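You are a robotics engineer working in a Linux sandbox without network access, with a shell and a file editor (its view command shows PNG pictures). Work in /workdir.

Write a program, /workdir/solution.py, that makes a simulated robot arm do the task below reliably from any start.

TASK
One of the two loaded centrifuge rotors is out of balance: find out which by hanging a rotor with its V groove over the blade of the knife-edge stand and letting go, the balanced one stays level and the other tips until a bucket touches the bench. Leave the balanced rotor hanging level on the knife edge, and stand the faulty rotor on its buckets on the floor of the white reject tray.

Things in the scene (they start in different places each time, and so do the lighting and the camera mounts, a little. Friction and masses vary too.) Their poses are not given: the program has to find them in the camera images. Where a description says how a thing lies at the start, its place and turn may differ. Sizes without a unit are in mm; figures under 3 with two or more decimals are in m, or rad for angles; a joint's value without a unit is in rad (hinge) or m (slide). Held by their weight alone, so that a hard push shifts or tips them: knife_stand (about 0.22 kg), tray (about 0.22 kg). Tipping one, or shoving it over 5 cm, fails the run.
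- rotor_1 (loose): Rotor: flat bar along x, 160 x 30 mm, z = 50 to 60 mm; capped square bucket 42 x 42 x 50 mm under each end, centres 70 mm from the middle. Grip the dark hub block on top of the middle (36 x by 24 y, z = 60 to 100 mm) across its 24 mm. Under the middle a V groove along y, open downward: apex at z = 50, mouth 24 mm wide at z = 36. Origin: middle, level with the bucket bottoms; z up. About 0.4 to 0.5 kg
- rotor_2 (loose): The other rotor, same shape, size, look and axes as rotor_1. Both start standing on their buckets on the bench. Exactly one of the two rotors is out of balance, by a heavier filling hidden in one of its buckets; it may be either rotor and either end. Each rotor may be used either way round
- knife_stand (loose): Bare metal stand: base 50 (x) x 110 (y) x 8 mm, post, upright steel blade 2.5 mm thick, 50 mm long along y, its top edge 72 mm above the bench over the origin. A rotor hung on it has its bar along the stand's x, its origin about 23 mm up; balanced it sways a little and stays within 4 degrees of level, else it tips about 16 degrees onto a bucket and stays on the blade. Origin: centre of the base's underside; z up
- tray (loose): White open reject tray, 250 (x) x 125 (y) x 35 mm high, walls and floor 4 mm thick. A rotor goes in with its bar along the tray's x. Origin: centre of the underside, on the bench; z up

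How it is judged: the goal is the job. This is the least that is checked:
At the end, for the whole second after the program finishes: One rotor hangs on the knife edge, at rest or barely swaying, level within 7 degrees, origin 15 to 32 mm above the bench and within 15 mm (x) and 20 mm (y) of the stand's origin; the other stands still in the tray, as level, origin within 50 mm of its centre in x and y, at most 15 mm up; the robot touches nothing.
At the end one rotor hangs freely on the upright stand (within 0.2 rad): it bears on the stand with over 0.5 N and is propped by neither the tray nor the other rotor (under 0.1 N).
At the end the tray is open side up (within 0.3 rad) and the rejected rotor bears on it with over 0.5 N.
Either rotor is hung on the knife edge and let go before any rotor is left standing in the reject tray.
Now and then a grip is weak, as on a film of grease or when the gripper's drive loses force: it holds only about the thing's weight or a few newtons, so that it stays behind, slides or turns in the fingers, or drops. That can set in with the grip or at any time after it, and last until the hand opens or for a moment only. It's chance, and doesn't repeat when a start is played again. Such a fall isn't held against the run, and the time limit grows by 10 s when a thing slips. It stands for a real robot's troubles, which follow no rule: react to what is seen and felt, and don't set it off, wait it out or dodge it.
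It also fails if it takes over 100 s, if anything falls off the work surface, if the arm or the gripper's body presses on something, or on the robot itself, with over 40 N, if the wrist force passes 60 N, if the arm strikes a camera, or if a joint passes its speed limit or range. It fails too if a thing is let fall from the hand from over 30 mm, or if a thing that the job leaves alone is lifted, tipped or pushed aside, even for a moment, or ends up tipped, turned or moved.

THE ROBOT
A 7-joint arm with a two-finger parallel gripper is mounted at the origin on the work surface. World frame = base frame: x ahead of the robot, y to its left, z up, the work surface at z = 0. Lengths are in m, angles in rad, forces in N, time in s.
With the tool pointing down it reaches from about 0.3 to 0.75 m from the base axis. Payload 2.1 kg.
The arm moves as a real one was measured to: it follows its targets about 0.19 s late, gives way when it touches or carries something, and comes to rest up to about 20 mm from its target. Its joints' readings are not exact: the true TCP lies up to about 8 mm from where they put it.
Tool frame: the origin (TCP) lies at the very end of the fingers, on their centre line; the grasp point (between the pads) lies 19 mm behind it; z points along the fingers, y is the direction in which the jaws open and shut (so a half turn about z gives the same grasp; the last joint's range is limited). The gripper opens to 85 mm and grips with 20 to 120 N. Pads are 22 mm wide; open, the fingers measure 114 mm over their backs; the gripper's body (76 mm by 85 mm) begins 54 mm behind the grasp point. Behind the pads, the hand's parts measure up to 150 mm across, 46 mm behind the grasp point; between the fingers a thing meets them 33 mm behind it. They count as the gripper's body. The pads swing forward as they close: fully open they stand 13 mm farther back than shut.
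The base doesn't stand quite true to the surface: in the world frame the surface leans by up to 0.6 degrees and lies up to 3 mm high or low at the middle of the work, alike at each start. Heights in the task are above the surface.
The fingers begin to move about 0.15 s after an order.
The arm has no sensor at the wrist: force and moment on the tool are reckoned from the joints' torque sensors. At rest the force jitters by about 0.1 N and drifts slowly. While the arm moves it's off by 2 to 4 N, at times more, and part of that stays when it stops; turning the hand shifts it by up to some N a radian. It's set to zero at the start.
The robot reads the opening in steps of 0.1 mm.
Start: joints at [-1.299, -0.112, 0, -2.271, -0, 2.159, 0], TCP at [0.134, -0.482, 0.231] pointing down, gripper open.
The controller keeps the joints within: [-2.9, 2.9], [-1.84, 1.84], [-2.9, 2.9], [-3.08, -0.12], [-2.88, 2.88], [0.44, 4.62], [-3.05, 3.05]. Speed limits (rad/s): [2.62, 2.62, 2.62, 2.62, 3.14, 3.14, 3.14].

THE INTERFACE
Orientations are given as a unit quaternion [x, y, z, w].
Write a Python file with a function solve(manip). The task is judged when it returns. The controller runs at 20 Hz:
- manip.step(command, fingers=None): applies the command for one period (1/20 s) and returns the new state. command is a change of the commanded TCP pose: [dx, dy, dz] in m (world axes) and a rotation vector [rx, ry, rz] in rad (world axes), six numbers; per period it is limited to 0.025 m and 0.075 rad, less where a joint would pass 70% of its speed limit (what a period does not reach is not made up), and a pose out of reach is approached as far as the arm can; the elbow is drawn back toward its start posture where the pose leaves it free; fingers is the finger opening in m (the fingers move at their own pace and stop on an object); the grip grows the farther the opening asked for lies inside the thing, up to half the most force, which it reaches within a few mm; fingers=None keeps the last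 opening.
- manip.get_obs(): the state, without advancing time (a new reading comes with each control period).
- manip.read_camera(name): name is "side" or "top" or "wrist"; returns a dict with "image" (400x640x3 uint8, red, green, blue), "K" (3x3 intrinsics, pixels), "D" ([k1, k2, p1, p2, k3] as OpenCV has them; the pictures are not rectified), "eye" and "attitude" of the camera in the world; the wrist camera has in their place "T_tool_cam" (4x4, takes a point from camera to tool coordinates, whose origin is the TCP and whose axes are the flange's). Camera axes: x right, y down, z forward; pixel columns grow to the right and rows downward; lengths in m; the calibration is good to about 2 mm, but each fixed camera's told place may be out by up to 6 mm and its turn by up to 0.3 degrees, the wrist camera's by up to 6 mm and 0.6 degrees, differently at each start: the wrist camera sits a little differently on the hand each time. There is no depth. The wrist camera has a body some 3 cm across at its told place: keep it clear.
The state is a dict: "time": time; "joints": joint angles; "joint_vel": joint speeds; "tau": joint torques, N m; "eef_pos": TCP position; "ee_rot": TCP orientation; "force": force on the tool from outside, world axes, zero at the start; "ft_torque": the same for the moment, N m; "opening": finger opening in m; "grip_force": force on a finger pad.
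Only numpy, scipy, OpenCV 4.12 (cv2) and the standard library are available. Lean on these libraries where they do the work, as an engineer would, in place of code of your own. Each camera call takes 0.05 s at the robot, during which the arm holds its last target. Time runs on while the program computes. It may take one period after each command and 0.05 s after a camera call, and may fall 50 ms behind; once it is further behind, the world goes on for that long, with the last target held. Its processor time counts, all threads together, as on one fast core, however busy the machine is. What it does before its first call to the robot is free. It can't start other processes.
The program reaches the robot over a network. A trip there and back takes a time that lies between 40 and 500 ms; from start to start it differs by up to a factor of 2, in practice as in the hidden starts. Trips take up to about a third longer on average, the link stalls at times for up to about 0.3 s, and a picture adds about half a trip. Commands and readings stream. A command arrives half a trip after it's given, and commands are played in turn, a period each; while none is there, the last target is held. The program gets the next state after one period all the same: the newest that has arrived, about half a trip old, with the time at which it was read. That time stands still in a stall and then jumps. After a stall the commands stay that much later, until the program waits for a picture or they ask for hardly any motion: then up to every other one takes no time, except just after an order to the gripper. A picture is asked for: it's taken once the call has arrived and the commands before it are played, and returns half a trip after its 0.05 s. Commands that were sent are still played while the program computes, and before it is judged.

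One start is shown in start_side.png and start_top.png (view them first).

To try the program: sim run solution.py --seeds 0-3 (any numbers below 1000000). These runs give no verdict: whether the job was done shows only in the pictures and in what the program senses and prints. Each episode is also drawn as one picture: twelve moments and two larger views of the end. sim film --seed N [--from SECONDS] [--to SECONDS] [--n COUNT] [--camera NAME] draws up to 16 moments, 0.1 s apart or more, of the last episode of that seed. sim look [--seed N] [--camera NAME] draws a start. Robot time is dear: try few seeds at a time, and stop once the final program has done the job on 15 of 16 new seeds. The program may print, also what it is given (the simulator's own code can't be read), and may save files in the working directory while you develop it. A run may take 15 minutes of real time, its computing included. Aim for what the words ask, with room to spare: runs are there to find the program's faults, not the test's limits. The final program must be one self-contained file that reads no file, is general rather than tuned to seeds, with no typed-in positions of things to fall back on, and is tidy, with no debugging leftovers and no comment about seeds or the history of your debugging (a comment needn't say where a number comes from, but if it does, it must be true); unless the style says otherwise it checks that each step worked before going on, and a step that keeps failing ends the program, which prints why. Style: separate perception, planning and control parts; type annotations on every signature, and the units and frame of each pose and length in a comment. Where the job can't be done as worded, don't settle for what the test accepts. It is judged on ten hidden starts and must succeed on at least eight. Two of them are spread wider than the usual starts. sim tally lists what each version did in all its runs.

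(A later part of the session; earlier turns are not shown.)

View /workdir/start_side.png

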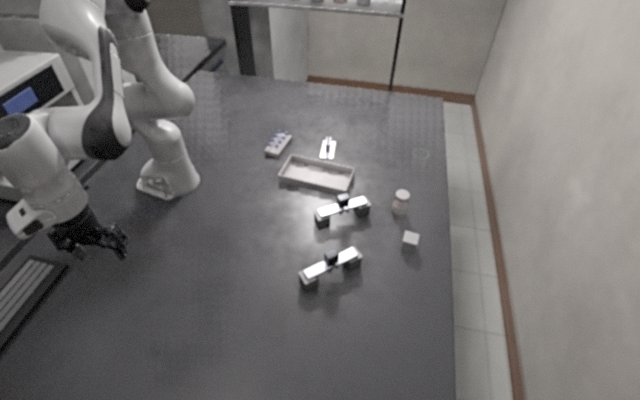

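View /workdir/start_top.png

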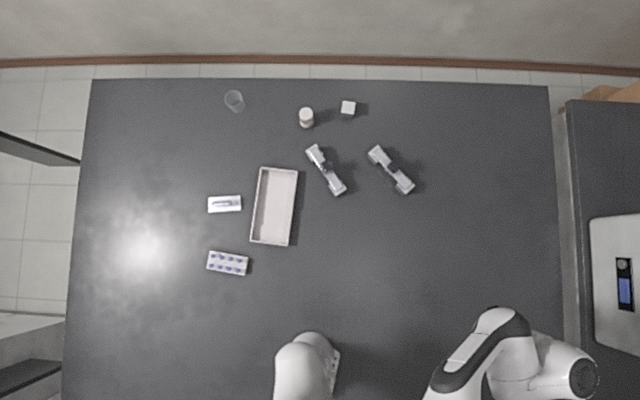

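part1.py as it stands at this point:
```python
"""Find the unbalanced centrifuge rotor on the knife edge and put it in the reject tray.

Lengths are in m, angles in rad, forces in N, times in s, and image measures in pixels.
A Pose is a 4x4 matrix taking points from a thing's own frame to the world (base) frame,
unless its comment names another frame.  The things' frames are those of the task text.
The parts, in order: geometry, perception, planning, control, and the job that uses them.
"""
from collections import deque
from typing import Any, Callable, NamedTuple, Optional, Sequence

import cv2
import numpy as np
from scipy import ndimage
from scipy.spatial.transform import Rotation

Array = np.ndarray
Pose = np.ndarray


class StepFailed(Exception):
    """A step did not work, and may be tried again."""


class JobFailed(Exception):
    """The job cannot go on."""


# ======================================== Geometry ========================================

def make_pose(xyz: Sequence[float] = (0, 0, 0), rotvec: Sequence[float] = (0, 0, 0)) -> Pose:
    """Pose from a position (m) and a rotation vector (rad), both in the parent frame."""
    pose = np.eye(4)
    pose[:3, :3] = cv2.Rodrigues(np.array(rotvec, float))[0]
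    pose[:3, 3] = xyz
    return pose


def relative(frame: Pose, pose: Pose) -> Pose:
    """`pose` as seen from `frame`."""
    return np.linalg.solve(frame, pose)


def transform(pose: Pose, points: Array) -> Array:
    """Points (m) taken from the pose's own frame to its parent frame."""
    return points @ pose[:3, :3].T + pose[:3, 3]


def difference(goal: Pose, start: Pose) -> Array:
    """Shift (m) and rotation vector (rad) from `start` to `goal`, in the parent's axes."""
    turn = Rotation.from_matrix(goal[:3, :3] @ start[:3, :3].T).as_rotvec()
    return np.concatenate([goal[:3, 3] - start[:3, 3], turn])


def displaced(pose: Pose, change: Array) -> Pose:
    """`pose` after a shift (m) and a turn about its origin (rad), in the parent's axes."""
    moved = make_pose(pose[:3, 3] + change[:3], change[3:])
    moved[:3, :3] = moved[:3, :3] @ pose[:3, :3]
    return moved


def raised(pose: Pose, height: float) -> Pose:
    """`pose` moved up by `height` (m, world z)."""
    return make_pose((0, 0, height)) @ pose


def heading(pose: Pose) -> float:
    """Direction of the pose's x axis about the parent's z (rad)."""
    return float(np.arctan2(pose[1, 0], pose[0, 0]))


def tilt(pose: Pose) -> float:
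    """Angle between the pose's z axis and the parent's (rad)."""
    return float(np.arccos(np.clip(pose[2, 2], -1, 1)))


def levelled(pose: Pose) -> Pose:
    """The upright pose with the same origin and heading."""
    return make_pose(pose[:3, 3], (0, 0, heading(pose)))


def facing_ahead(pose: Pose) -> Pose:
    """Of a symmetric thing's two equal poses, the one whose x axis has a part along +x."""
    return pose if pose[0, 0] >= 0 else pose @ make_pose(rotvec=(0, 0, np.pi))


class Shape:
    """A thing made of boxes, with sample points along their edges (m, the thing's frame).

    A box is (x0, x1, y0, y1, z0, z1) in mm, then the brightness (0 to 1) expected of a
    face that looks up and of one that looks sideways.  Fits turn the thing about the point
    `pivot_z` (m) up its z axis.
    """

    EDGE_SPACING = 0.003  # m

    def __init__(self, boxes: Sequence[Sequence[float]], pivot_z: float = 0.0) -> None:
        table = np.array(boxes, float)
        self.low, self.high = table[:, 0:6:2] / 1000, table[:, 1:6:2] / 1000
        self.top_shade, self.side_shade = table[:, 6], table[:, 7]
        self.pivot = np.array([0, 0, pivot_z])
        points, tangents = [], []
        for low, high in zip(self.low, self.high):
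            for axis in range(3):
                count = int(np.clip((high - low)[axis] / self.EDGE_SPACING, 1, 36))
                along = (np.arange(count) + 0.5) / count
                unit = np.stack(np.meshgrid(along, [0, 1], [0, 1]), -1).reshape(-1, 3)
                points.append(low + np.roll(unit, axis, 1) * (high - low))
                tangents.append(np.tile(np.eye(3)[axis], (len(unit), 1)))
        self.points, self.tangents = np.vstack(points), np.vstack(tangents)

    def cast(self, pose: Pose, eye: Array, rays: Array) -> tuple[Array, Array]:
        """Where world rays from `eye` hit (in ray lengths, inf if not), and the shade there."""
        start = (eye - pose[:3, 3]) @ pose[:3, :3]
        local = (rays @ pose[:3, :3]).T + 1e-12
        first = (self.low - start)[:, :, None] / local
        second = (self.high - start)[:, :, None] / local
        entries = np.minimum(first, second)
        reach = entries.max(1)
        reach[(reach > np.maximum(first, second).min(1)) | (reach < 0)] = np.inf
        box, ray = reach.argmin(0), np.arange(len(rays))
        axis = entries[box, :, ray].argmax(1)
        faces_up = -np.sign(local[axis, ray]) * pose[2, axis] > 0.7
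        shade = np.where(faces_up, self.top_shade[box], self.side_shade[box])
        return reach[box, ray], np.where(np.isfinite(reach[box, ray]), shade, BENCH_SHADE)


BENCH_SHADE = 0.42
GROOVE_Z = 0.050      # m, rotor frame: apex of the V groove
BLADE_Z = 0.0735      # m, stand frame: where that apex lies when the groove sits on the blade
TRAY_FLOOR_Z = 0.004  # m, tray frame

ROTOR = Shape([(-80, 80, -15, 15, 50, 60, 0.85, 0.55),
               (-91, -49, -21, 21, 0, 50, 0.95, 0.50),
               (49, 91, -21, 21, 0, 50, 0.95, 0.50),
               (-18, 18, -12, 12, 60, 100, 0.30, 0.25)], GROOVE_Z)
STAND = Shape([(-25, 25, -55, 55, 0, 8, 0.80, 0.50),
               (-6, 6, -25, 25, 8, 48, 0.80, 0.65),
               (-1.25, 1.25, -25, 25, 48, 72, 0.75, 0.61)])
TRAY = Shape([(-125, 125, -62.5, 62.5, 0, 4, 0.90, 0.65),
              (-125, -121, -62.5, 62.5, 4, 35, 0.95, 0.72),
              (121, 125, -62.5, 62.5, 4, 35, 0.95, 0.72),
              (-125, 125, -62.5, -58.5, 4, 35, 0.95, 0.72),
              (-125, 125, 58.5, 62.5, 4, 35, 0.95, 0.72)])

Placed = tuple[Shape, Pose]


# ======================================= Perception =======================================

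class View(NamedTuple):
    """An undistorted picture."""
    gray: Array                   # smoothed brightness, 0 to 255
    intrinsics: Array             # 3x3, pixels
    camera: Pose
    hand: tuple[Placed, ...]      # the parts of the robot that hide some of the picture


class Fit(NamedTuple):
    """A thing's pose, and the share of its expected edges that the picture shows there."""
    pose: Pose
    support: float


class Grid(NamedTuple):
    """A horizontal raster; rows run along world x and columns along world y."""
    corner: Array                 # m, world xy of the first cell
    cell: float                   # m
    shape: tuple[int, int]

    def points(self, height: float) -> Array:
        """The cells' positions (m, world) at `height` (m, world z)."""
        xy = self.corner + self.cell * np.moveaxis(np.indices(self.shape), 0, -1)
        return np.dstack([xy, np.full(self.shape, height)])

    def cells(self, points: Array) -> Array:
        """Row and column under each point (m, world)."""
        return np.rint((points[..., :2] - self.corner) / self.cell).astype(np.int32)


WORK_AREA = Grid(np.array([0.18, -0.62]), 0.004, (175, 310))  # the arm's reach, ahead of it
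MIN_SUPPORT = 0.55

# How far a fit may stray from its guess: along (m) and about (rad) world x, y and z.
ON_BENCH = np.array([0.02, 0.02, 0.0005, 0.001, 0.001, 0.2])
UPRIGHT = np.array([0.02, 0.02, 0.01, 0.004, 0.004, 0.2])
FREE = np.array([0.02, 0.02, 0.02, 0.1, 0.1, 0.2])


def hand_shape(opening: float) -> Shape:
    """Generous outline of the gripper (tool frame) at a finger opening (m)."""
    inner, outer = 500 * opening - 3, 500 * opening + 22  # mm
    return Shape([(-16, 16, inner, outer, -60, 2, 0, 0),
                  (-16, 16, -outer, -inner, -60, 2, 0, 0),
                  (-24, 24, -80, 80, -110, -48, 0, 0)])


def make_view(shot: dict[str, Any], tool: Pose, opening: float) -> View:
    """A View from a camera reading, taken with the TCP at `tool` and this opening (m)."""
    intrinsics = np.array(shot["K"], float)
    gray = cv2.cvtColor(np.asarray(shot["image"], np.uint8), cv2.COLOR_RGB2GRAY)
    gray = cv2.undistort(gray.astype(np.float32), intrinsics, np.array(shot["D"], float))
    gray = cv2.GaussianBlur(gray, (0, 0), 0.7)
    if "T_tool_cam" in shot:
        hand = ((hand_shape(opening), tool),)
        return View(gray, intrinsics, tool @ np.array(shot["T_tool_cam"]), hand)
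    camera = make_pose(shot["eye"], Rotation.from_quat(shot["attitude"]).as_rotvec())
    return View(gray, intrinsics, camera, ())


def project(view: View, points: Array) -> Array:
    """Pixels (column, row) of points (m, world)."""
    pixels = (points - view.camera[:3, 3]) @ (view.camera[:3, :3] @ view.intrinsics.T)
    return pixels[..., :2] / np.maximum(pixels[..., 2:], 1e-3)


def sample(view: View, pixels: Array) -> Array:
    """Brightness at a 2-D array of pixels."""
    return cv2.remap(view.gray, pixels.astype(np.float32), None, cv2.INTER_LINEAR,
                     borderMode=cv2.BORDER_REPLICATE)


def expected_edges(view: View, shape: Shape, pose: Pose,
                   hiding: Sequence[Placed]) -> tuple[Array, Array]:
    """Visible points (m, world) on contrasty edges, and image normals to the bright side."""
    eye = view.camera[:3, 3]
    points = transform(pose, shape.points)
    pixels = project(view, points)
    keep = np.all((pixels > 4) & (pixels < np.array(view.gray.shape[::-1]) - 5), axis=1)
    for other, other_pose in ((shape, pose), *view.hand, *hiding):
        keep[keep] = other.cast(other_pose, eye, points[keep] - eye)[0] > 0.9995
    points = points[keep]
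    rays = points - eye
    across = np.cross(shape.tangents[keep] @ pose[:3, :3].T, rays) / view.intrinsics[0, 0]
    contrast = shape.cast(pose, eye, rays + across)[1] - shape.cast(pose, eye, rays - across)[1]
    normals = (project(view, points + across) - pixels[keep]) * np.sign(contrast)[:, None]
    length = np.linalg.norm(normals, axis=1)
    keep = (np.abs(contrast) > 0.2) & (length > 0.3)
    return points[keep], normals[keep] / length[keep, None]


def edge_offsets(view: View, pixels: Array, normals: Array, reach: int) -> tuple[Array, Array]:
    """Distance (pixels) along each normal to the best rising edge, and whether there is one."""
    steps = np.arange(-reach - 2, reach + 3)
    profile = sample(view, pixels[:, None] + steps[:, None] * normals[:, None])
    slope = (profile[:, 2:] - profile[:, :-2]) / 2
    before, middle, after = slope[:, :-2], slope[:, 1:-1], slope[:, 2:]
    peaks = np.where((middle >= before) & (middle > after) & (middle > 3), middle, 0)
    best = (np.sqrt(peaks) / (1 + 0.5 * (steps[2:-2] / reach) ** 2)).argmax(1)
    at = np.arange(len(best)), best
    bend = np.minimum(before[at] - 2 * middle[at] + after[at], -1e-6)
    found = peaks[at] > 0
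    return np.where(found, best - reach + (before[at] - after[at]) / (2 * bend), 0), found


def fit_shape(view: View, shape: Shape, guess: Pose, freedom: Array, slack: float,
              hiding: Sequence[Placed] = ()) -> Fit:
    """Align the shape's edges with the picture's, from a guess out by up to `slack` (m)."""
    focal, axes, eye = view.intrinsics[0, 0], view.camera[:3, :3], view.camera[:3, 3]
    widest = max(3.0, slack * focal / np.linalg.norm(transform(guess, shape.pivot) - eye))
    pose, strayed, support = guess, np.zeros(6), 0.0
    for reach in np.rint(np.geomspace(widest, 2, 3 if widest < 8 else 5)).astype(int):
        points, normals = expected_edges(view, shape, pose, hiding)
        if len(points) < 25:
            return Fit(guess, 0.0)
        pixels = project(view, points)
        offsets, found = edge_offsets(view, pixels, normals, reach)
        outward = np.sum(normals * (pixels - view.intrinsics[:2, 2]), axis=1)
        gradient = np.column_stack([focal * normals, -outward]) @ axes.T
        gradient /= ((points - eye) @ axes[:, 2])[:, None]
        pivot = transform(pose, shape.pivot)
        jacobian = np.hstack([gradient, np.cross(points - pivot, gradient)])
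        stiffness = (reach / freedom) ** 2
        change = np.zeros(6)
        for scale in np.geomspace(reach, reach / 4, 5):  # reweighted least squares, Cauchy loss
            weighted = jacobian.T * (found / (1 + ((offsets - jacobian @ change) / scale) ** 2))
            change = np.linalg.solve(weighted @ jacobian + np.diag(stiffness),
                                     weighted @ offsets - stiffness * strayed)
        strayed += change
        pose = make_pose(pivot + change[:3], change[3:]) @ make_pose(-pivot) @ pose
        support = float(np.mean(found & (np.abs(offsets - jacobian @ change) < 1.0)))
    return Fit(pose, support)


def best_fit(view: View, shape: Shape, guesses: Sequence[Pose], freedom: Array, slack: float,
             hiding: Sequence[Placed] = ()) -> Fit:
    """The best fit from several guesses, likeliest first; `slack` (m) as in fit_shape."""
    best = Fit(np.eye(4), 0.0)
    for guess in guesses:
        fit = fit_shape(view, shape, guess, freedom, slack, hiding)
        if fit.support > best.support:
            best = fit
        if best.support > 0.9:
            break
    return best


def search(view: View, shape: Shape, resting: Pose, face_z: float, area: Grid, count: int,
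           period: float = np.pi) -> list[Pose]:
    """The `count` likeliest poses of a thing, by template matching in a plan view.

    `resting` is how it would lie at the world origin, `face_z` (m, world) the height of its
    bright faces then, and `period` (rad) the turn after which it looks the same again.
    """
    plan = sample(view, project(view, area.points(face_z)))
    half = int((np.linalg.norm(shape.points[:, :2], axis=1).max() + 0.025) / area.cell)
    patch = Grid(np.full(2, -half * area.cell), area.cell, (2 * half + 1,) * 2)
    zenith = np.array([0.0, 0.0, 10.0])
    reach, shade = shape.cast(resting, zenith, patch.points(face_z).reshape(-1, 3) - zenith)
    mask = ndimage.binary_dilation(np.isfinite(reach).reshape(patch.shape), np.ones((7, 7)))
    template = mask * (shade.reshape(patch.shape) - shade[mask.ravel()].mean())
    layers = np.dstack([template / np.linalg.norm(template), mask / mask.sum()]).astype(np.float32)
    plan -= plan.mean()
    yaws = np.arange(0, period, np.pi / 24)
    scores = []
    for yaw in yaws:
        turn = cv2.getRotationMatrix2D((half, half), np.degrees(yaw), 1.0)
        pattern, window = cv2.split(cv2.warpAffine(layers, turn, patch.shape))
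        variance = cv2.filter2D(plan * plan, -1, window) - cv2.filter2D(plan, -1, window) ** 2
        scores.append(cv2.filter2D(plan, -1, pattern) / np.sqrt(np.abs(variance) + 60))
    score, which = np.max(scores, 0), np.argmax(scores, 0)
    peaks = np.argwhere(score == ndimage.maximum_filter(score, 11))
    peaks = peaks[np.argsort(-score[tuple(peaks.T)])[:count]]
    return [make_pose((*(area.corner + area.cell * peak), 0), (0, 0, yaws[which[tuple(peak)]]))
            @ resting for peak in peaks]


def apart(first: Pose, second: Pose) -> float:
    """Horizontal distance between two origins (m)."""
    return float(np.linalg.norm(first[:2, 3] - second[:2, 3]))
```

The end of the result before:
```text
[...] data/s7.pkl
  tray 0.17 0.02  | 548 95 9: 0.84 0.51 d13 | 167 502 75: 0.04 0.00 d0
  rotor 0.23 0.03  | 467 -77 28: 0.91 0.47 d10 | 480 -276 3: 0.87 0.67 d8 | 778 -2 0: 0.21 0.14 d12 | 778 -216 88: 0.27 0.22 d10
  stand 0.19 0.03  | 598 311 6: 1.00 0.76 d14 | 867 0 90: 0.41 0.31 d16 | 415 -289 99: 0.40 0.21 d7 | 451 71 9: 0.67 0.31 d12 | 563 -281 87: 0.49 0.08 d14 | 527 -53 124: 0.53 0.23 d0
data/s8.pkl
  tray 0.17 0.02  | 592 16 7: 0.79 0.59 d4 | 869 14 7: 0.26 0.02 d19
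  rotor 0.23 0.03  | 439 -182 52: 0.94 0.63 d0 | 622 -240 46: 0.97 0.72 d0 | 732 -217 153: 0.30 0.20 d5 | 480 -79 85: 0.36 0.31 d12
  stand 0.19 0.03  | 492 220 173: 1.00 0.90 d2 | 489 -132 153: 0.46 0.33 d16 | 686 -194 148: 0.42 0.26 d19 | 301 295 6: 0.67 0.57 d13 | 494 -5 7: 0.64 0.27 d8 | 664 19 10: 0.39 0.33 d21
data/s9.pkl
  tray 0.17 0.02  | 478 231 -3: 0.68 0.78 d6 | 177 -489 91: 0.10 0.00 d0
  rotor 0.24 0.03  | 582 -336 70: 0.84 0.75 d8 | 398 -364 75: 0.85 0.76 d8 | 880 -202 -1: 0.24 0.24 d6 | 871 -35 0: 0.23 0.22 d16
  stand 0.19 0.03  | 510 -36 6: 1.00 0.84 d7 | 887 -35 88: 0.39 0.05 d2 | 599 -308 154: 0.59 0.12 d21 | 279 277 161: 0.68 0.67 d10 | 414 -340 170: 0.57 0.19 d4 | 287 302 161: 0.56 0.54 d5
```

```bash
cd /workdir; cat > t2.py <<'E'
from part1 import *
import pickle,glob,time
np.set_printoptions(suppress=True,linewidth=200,precision=1)
log,pics=pickle.load(open('data/p1.pkl','rb'))
def tool(o): return make_pose(o['eef_pos'],Rotation.from_quat(o['ee_rot']).as_rotvec())
def fmt(p): return str(p[:3,3]*1e3)+str(Rotation.from_matrix(p[:3,:3]).as_euler('xyz',degrees=True))
r1=make_pose((.548,-.234,0),(0,0,-.05));r2=make_pose((.578,-.07,0),(0,0,.26));st=make_pose((.437,.309,0),(0,0,.17));tr=make_pose((.583,.157,0),(0,0,-.04))
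out=[]
def do(i,nm,sh,g,fr,sl,hid=()):
    n,c,o=pics[i];v=make_view(c,tool(o),o['opening']);t=time.time()
    f=fit_shape(v,sh,g,fr,sl,hid);print(i,nm,fmt(f.pose),'%.2f'%f.support,'%.3f'%(time.time()-t),'intool',fmt(relative(tool(o),f.pose)))
    im=cv2.resize(cv2.cvtColor(v.gray.astype(np.uint8),8),None,fx=2,fy=2)
    for p in project(v,expected_edges(v,sh,f.pose,hid)[0]): cv2.circle(im,tuple(np.rint(p*2+.5).astype(int)),1,(0,0,255),-1)
    cx=int(np.clip(project(v,f.pose[:3,3])[0]*2,200,1080));out.append(im[60:760,cx-200:cx+200]);return f.pose
for i in(0,1,5,8): p=do(i,'r1',ROTOR,r1,FREE,.02)
h=relative(tool(pics[8][2]),p)
for i in(9,10,11,12): p=do(i,'held',ROTOR,tool(pics[i][2])@h,FREE,.008)
for i in(0,1,5): do(i,'r2',ROTOR,r2,FREE,.02)
for i in(3,4): do(i,'st',STAND,st,UPRIGHT,.02)
for i in(11,12): do(i,'st',STAND,st,UPRIGHT,.02,[(ROTOR,tool(pics[i][2])@relative(tool(pics[12][2]),p))])
do(2,'tr',TRAY,tr,UPRIGHT,.02)
out=[out[i] for i in (0,1,2,3,5,9,11,12,14,15)]
cv2.imwrite('m.png',np.vstack([np.hstack(out[:5]),np.hstack(out[5:])]))
E
python3 t2.py
```

View /workdir/m.png

```text
0 r1 [ 558.4 -230.9   -2.4][ 0.4 -1.   3.1] 0.15 0.009 intool [ 14.8  -6.6 197.4][-179.2    0.7   -3.8]
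1 r1 [ 556.3 -227.2   15.8][ 0.5 -3.4 -1. ] 0.22 0.008 intool [-29.6 150.  177.6][-179.2    3.2    1.9]
5 r1 [ 559.  -238.7    6.6][ 1.4  0.6 -8.3] 0.14 0.007 intool [ 17.5   4.3 123.1][-178.8   -0.6    9.2]
8 r1 [ 554.2 -245.4    2.7][1.7 4.4 1.4] 0.31 0.007 intool [11.9 11.1 63.9][-178.5   -4.4   -1.5]
9 held [ 553.8 -245.6    3.5][1.4 5.7 1.6] 0.34 0.007 intool [ 9.9  8.4 64.7][-178.6   -5.9   -1.8]
10 held [ 551.  -242.6   99.7][1.1 6.3 2.9] 0.30 0.007 intool [ 9.5  8.3 64.5][-179.1   -6.2   -2.5]
11 held [452.1 303.1 101.9][ 2.3  5.4 11.3] 0.30 0.007 intool [10.5  7.6 64.8][-177.8   -5.3   -2.5]
12 held [456.6 291.8  58. ][-2.1  4.   7.4] 0.54 0.006 intool [11.3 19.7 59. ][178.   -3.9   1.4]
0 r2 [582.4 -68.4  -6.1][0.4 0.7 4.5] 0.09 0.008 intool [  36.7 -169.4  200. ][-179.1   -1.1   -5.2]
1 r2 [583.6 -58.9  -2.4][-0.  -3.  15.8] 0.15 0.009 intool [  0.3 -18.  195.1][-179.7    2.9  -14.9]
5 r2 [579.7 -66.7   0.5][0.4 0.9 8.2] 0.07 0.007 intool [  40.7 -167.3  129.7][-179.8   -1.    -7.4]
3 st [451.3 305.7   3.2][-0.  -0.  11.3] 0.61 0.005 intool [ 11.2  -2.4 192.7][-179.     1.1  -10.2]
4 st [453.6 293.5   2.8][-0.  -0.  11.3] 1.00 0.005 intool [ 12.5  13.5 117.6][-179.6   -0.1   -2.6]
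11 st [454.3 292.2   2.5][-0.  -0.  10.7] 0.73 0.005 intool [ 11.2  18.8 164.2][179.9   0.1  -1.9]
12 st [453.4 293.4   3. ][ 0.  -0.  10.9] 0.74 0.005 intool [  8.4  17.6 114. ][-179.9    0.1   -2.1]
2 tr [598.9 136.    3.7][ 0.  -0.  -1.6] 1.00 0.009 intool [ 11.9  16.5 191.9][179.7  -0.8   2.3]
```

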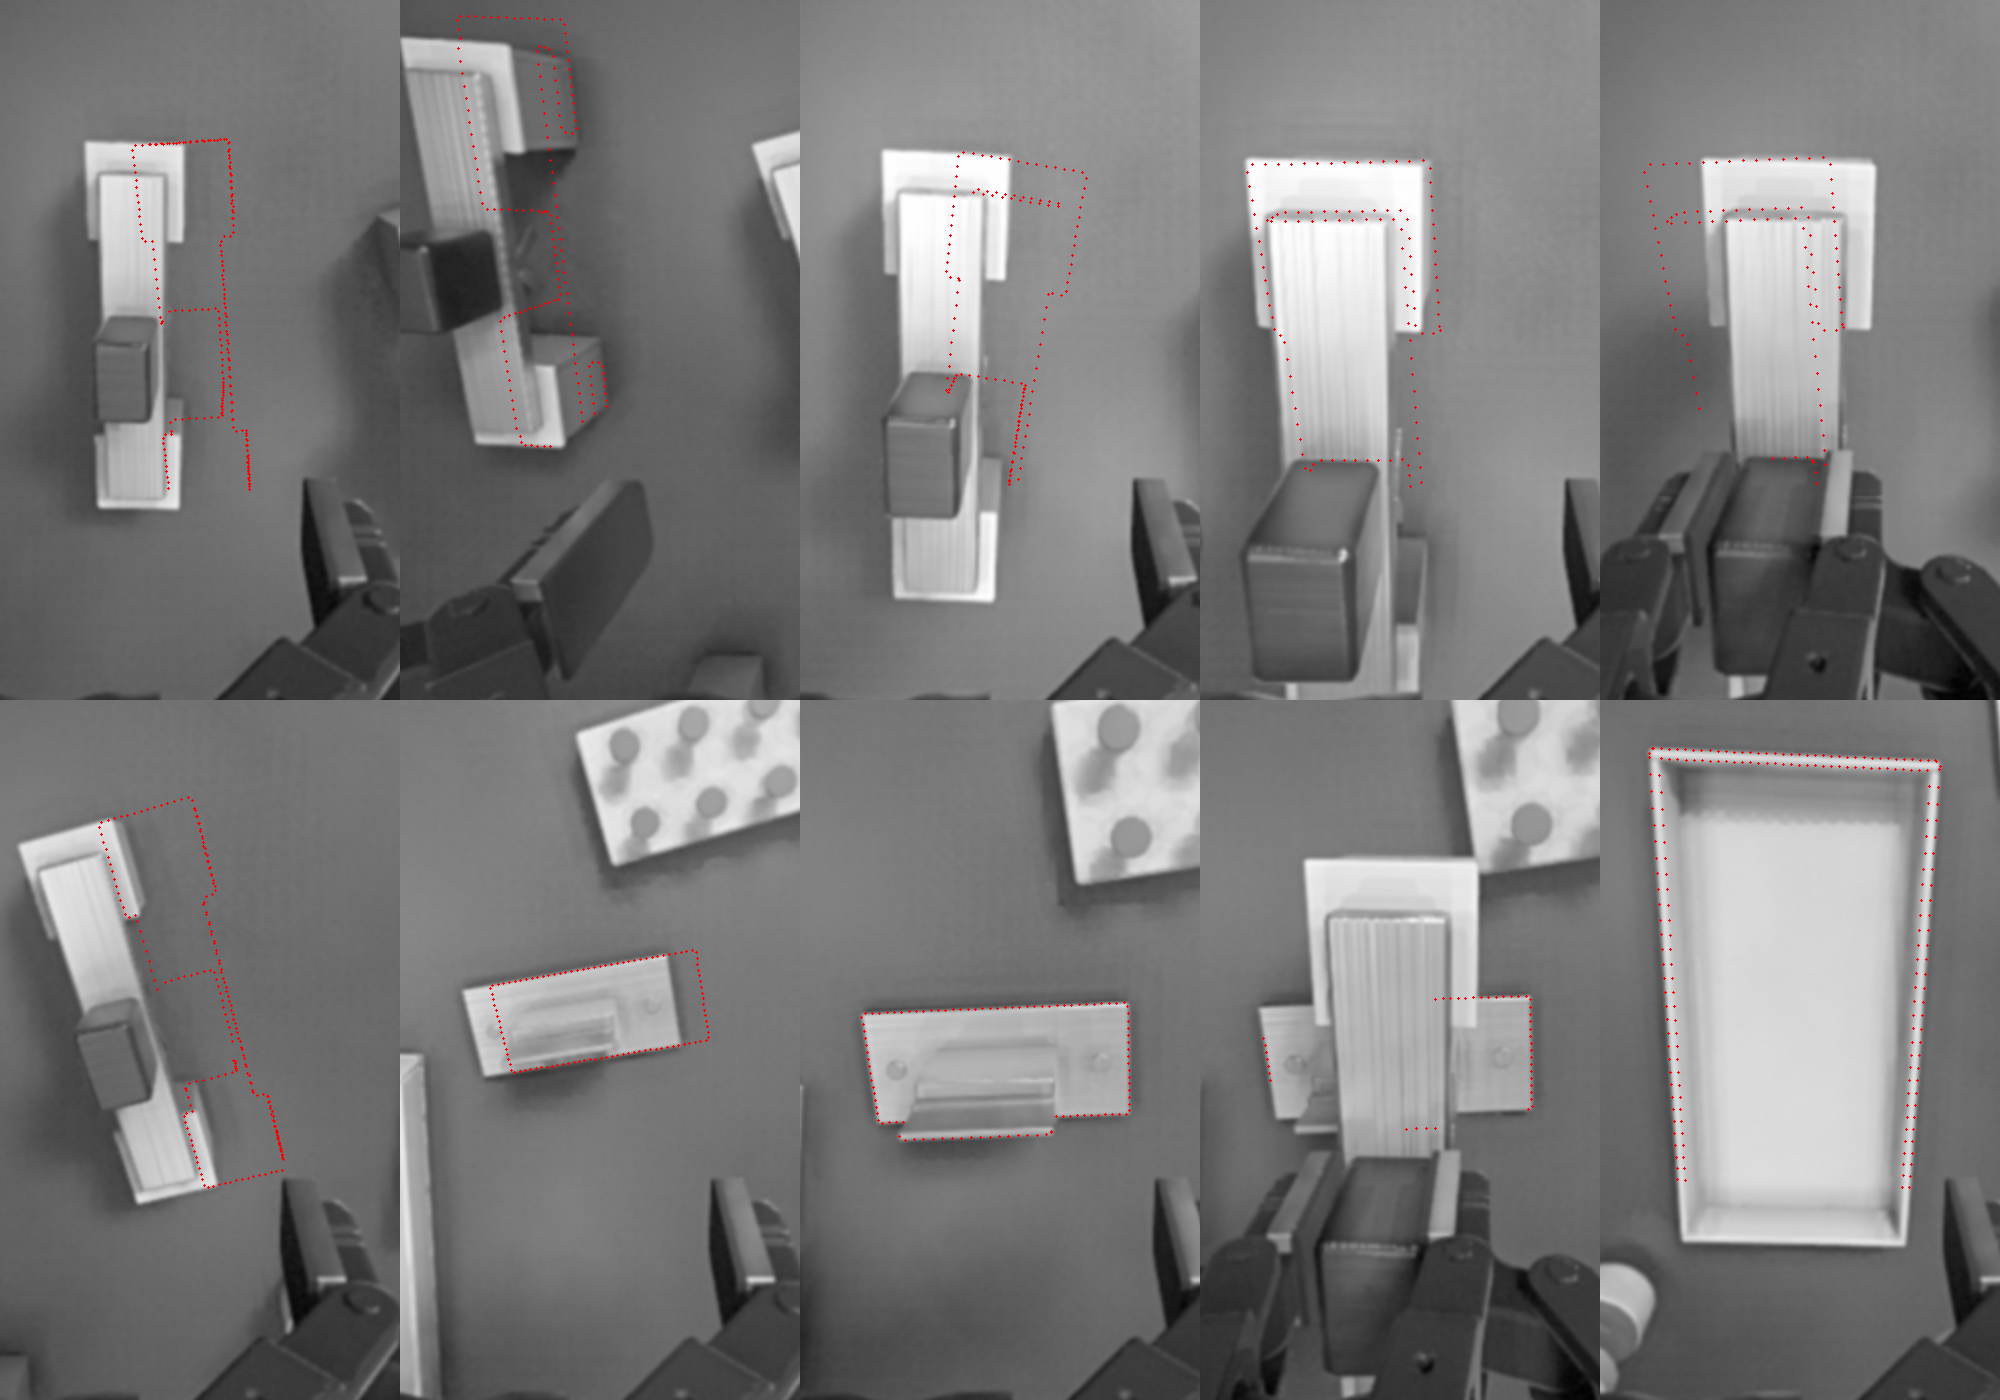

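```bash
cd /workdir; python3 - <<'E'
s=open('part1.py').read()
a=s.index('def fit_shape'); b=s.index('        points, normals = expected_edges(view, shape, pose, hiding)\n        if len')
s=s[:a]+'''def slide_into_place(view: View, shape: Shape, guess: Pose, slack: float,
                     hiding: Sequence[Placed]) -> Pose:
    """The horizontal shift of `guess`, up to `slack` (m), that lays most edges on edges."""
    points, normals = expected_edges(view, shape, guess, hiding)
    if len(points) == 0:
        return guess
    few = slice(None, None, 1 + len(points) // 100)
    step = 2 * np.linalg.norm(points.mean(0) - view.camera[:3, 3]) / view.intrinsics[0, 0]
    span = step * np.arange(-int(slack / step), int(slack / step) + 1)
    shifts = np.stack(np.meshgrid(span, span, 0.0), -1).reshape(-1, 3)
    pixels = project(view, points[few] + shifts[:, None])
    rise = sample(view, pixels + 2 * normals[few]) - sample(view, pixels - 2 * normals[few])
    return make_pose(shifts[np.tanh(rise / 40).sum(1).argmax()]) @ guess


def fit_shape(view: View, shape: Shape, guess: Pose, freedom: Array, slack: float,
              hiding: Sequence[Placed] = ()) -> Fit:
    """Align the shape's edges with the picture's, from a guess out by up to `slack` (m)."""
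    focal, axes, eye = view.intrinsics[0, 0], view.camera[:3, :3], view.camera[:3, 3]
    pose, strayed, support = slide_into_place(view, shape, guess, slack, hiding), np.zeros(6), 0.0
    for reach in (9, 6, 4, 3, 2) if view.hand else (3, 2, 2):
'''+s[b:]
open('part1.py','w').write(s)
E
sed -i 's/,\.02)/,.04)/;s/UPRIGHT,.02,/UPRIGHT,.04,/' t2.py; python3 t2.py
```

View /workdir/m.png

```text
0 r1 [ 558.  -258.4    2.1][ 1.6 -0.8 -2.6] 0.72 0.020 intool [ 14.7  21.  193. ][-177.9    0.3    1.8]
1 r1 [ 562.1 -256.9    4. ][ 1.9 -1.  -2.3] 0.60 0.016 intool [-24.4 179.8 189.5][-177.9    0.8    3.2]
5 r1 [ 555.7 -251.4    4.2][ 5.6  2.8 -2.5] 0.76 0.026 intool [ 14.   16.9 125.4][-174.5   -2.9    3.4]
8 r1 [ 556.7 -249.7    4.3][ 6.   2.  -2.6] 0.71 0.029 intool [14.5 15.3 62.4][-174.2   -2.     2.5]
9 held [ 553.8 -245.6    3.1][ 4.6  5.5 -1.3] 0.42 0.008 intool [10.   8.5 65.1][-175.3   -5.7    1.2]
10 held [ 551.2 -243.    98.9][ 4.5  6.  -0.7] 0.43 0.008 intool [ 9.8  8.7 65.2][-175.7   -5.9    1.1]
11 held [453.2 302.3 101.8][5.5 4.5 7.8] 0.46 0.008 intool [11.4  8.5 64.9][-174.5   -4.4    1. ]
12 held [454.9 303.1  52. ][5.6 4.6 7.8] 0.45 0.008 intool [11.3  8.3 65. ][-174.3   -4.5    1. ]
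0 r2 [585.9 -95.   -3. ][-1.6  1.  15.8] 0.79 0.013 intool [  40.6 -142.8  197.1][178.9  -1.3 -16.6]
1 r2 [590.1 -91.8   2.5][ 2.2  0.1 15.3] 0.81 0.016 intool [  6.3  15.1 190.4][-177.5   -0.2  -14.4]
5 r2 [587.2 -97.9   6.3][-3.9 -0.6 15.1] 0.79 0.012 intool [  47.7 -136.1  123.8][175.9   0.5 -14.2]
3 st [454.4 290.6   2.9][-0.  -0.  11.2] 1.00 0.009 intool [ 14.   12.8 193.2][-179.     1.1  -10.1]
4 st [453.6 293.5   2.7][-0.  -0.  11.3] 1.00 0.011 intool [ 12.6  13.6 117.6][-179.6   -0.1   -2.6]
11 st [454.6 292.3   2. ][-0.  -0.  10.8] 0.90 0.010 intool [ 11.5  18.8 164.7][179.9   0.1  -2. ]
12 st [453.7 293.4   3. ][-0.  -0.  11.3] 0.91 0.013 intool [  8.8  17.6 113.9][-179.9    0.1   -2.5]
2 tr [598.9 136.    3.7][ 0.  -0.  -1.6] 1.00 0.014 intool [ 11.9  16.5 191.9][179.7  -0.8   2.3]
```

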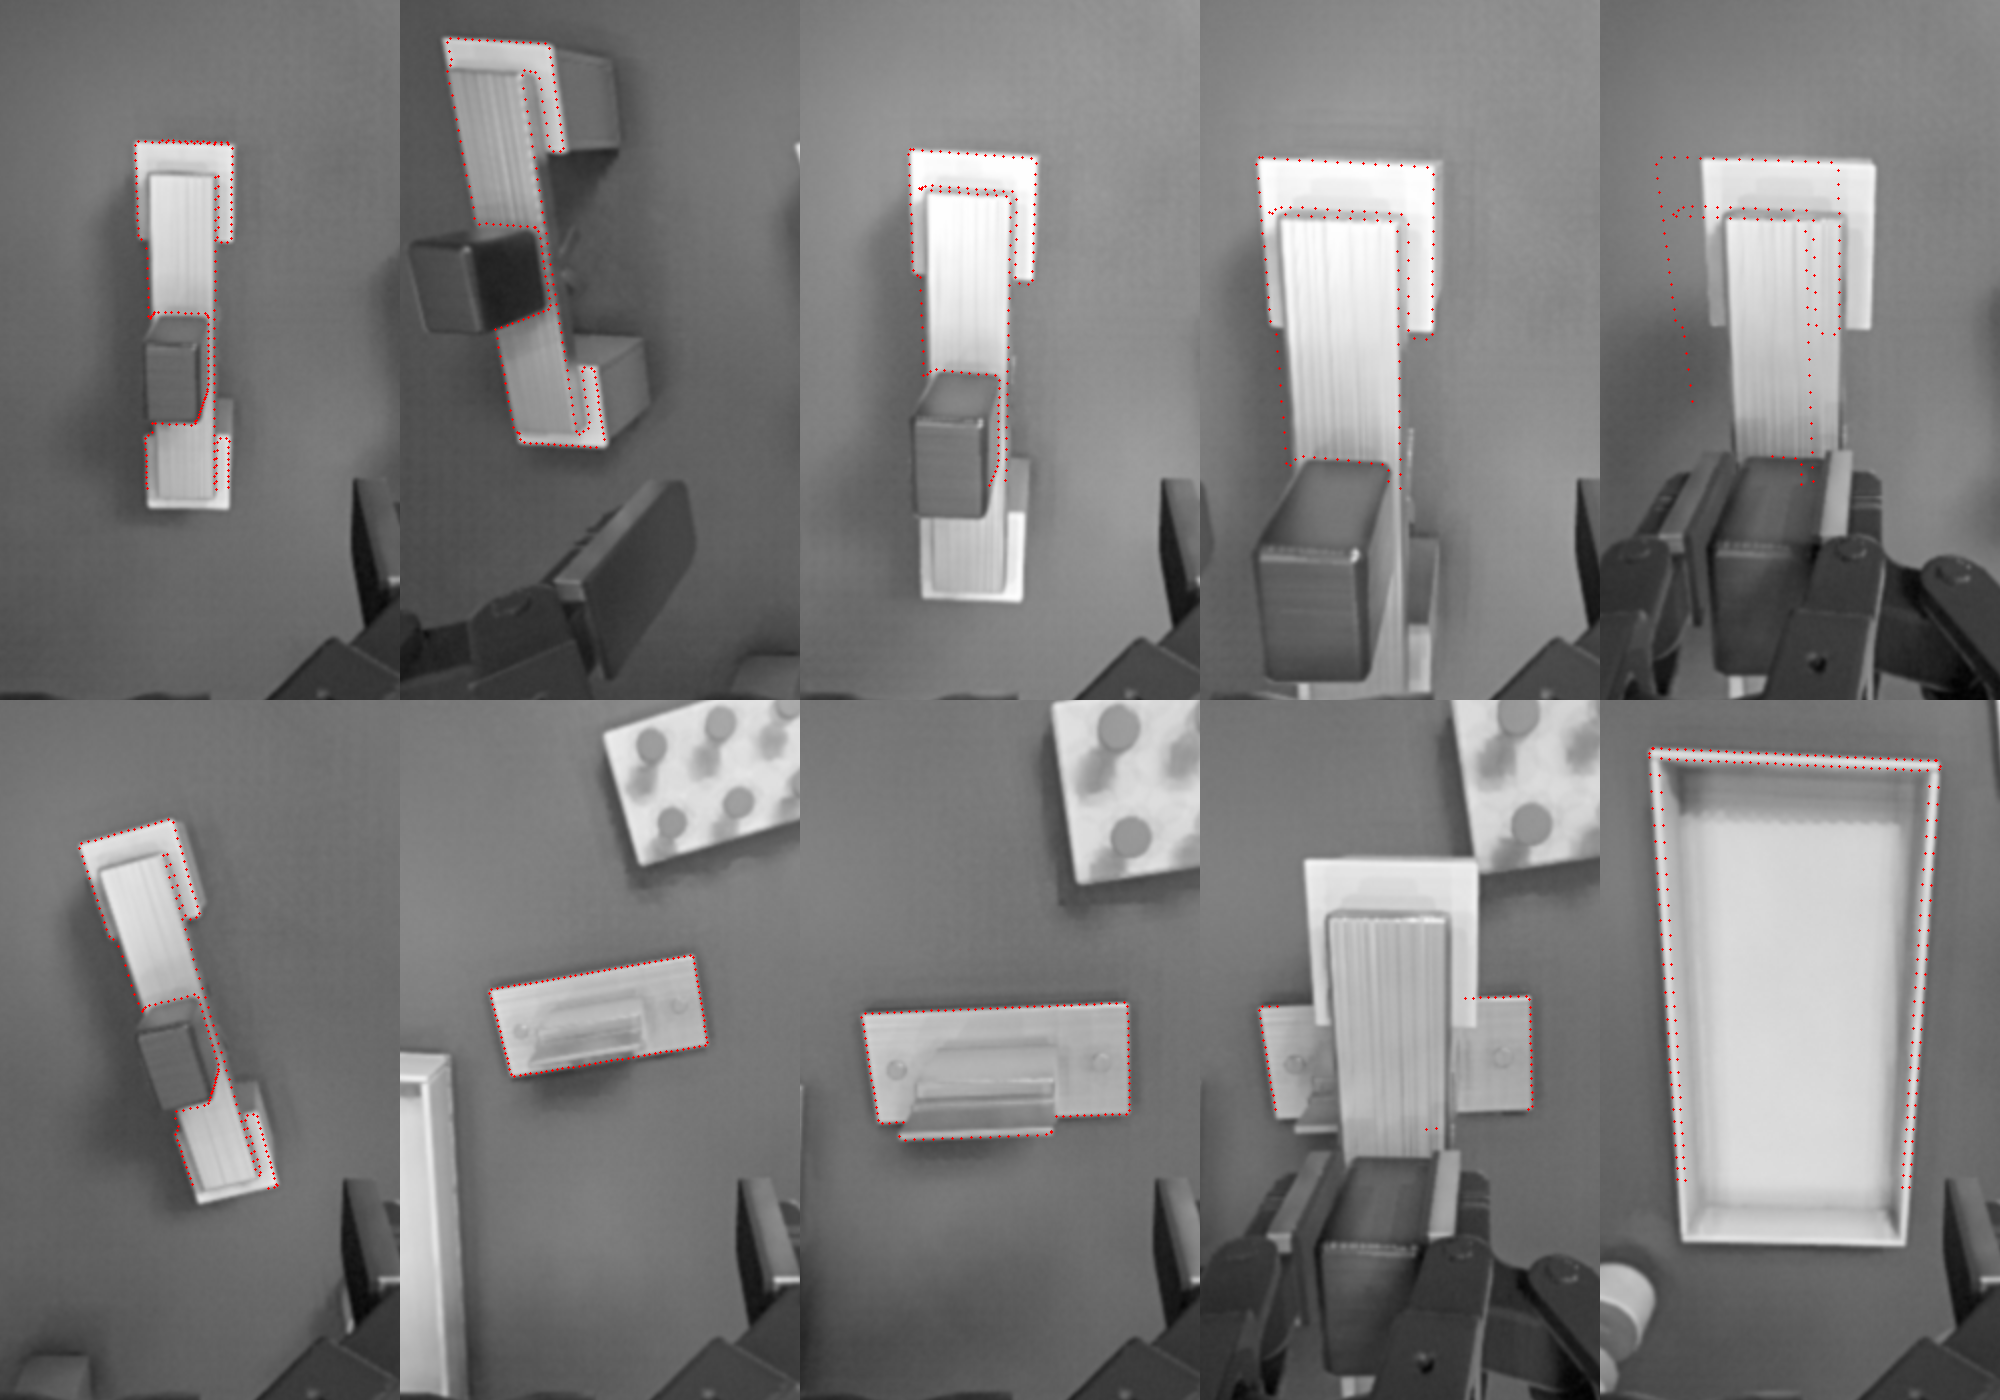

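```bash
cd /workdir; cat > t3.py <<'E'
from part1 import *
import pickle
np.set_printoptions(suppress=True,linewidth=200,precision=1)
log,pics=pickle.load(open('data/p1.pkl','rb'))
def tool(o): return make_pose(o['eef_pos'],Rotation.from_quat(o['ee_rot']).as_rotvec())
def fmt(p): return str(p[:3,3]*1e3)+str(Rotation.from_matrix(p[:3,:3]).as_euler('xyz',degrees=True))
r1=make_pose((.557,-.252,.003),(0,0,-.045));r2=make_pose((.588,-.092,.003),(0,0,.265));r3=make_pose((.557,-.238,.003),(0,0,-.0))
V={i:make_view(c,tool(o),o['opening']) for i,(n,c,o) in enumerate(pics)}
cases=[(0,r1),(1,r1),(5,r1),(8,r1),(0,r2),(1,r2),(5,r2),(8,r2),(10,r2),(9,r3)]
def mk(p):
    bl,bw,bz,c,cz,hx,hy=p
    return Shape([(-bl,bl,-bw,bw,cz,bz,.85,.55),(-70-c,-70+c,-c,c,0,cz,.95,.5),(70-c,70+c,-c,c,0,cz,.95,.5),(-hx,hx,-hy,hy,bz,100,.3,.25)],.05)
p=np.array([80,15,60,21,50,18,12.])
P=[fit_shape(V[i],mk(p),g,UPRIGHT,.015).pose for i,g in cases]
def cost(p):
    sh=mk(p);c=[]
    for (i,_),g in zip(cases,P):
        f=fit_shape(V[i],sh,g,UPRIGHT,0);pts,n=expected_edges(V[i],sh,f.pose,());o,fo=edge_offsets(V[i],project(V[i],pts),n,3)
        c.append(np.mean(np.log1p((np.where(fo,o,3)/.5)**2)))
    return np.mean(c)
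b=cost(p);print(b)
for st in(.6,.6,.6,.3,.3,.3,.15):
    for k in range(7):
        for s in(1,-1):
            q=p.copy();q[k]+=s*st;c=cost(q)
            if c<b:b,p=c,q;break
    print(b,p.round(2).tolist())
out=[]
for (i,_),g in zip(cases,P):
    f=fit_shape(V[i],mk(p),g,UPRIGHT,0);h=fit_shape(V[i],mk(p),f.pose,FREE,0);print(i,fmt(f.pose),round(f.support,2),fmt(h.pose),round(h.support,2))
    v=V[i];im=cv2.resize(cv2.cvtColor(v.gray.astype(np.uint8),8),None,fx=4,fy=4,interpolation=2)
    for q in project(v,expected_edges(v,mk(p),f.pose,())[0]): cv2.circle(im,tuple(np.rint(q*4+1.5).astype(int)),1,(0,0,255),-1)
    cx=int(np.clip(project(v,transform(f.pose,np.array([-.04,0,.05])))[0]*4,250,2310));out.append(im[180:1300,cx-250:cx+250])
cv2.imwrite('m.png',np.hstack([out[i] for i in(1,2,7,9)]))
E
python3 t3.py
```

View /workdir/m.png

```text
1.3218367955888974
0.7661799513892322 [79.4, 14.4, 60.6, 21.6, 49.4, 17.4, 11.4]
0.7506253016436562 [79.4, 14.4, 60.0, 21.6, 49.4, 17.4, 11.4]
0.7506253016436562 [79.4, 14.4, 60.0, 21.6, 49.4, 17.4, 11.4]
0.6830951952358605 [79.4, 14.1, 60.3, 21.3, 49.1, 17.1, 11.1]
0.6455255798098865 [79.4, 13.8, 60.6, 21.3, 49.1, 16.8, 11.1]
0.6367549527740873 [79.4, 13.8, 60.6, 21.3, 49.1, 16.5, 11.1]
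0.6232521719695743 [79.55, 13.8, 60.45, 21.15, 49.25, 16.65, 11.1]
0 [ 557.3 -259.3    3.1][ 0.  -0.  -2.6] 0.94 [ 557.4 -259.9    3. ][-0.6 -0.1 -2.6] 0.94
1 [ 561.3 -257.2    6. ][-0.  -0.1 -2.9] 0.73 [ 561.8 -261.6    4.8][-3.4 -0.8 -2.4] 0.88
5 [ 558.1 -256.6    2.4][ 0.   0.  -2.3] 0.92 [ 555.1 -255.9    0.1][ 0.7  3.2 -2.6] 0.98
8 [ 558.6 -255.1    1.7][ 0.   0.  -2.1] 0.84 [ 556.4 -253.4    0.6][ 1.5  2.4 -2.1] 0.87
0 [586.4 -94.5  -0.7][-0.   0.  15.2] 0.94 [586.  -94.9  -0.6][-0.2  0.4 15.3] 0.95
1 [590.6 -93.1   3.2][ 0.  -0.  15.4] 0.93 [590.7 -93.5   3.1][-0.4 -0.  15.4] 0.93
5 [586.6 -92.5   1.1][-0.  -0.  15.4] 0.92 [588.2 -91.    1.1][ 0.8 -1.5 15. ] 0.92
8 [586.6 -90.9   0.9][-0.  -0.  15.6] 0.69 [588.7 -90.    1.3][ 0.4 -1.7 14.7] 0.8
10 [586.8 -93.4   0.6][-0.  -0.  15.2] 0.94 [587.3 -92.4   0.4][ 0.6 -0.6 15.2] 0.94
9 [ 560.  -243.     1.6][-0.1  0.  -2. ] 0.82 [ 558.8 -243.1    0.6][-0.3  1.3 -2. ] 0.88
```

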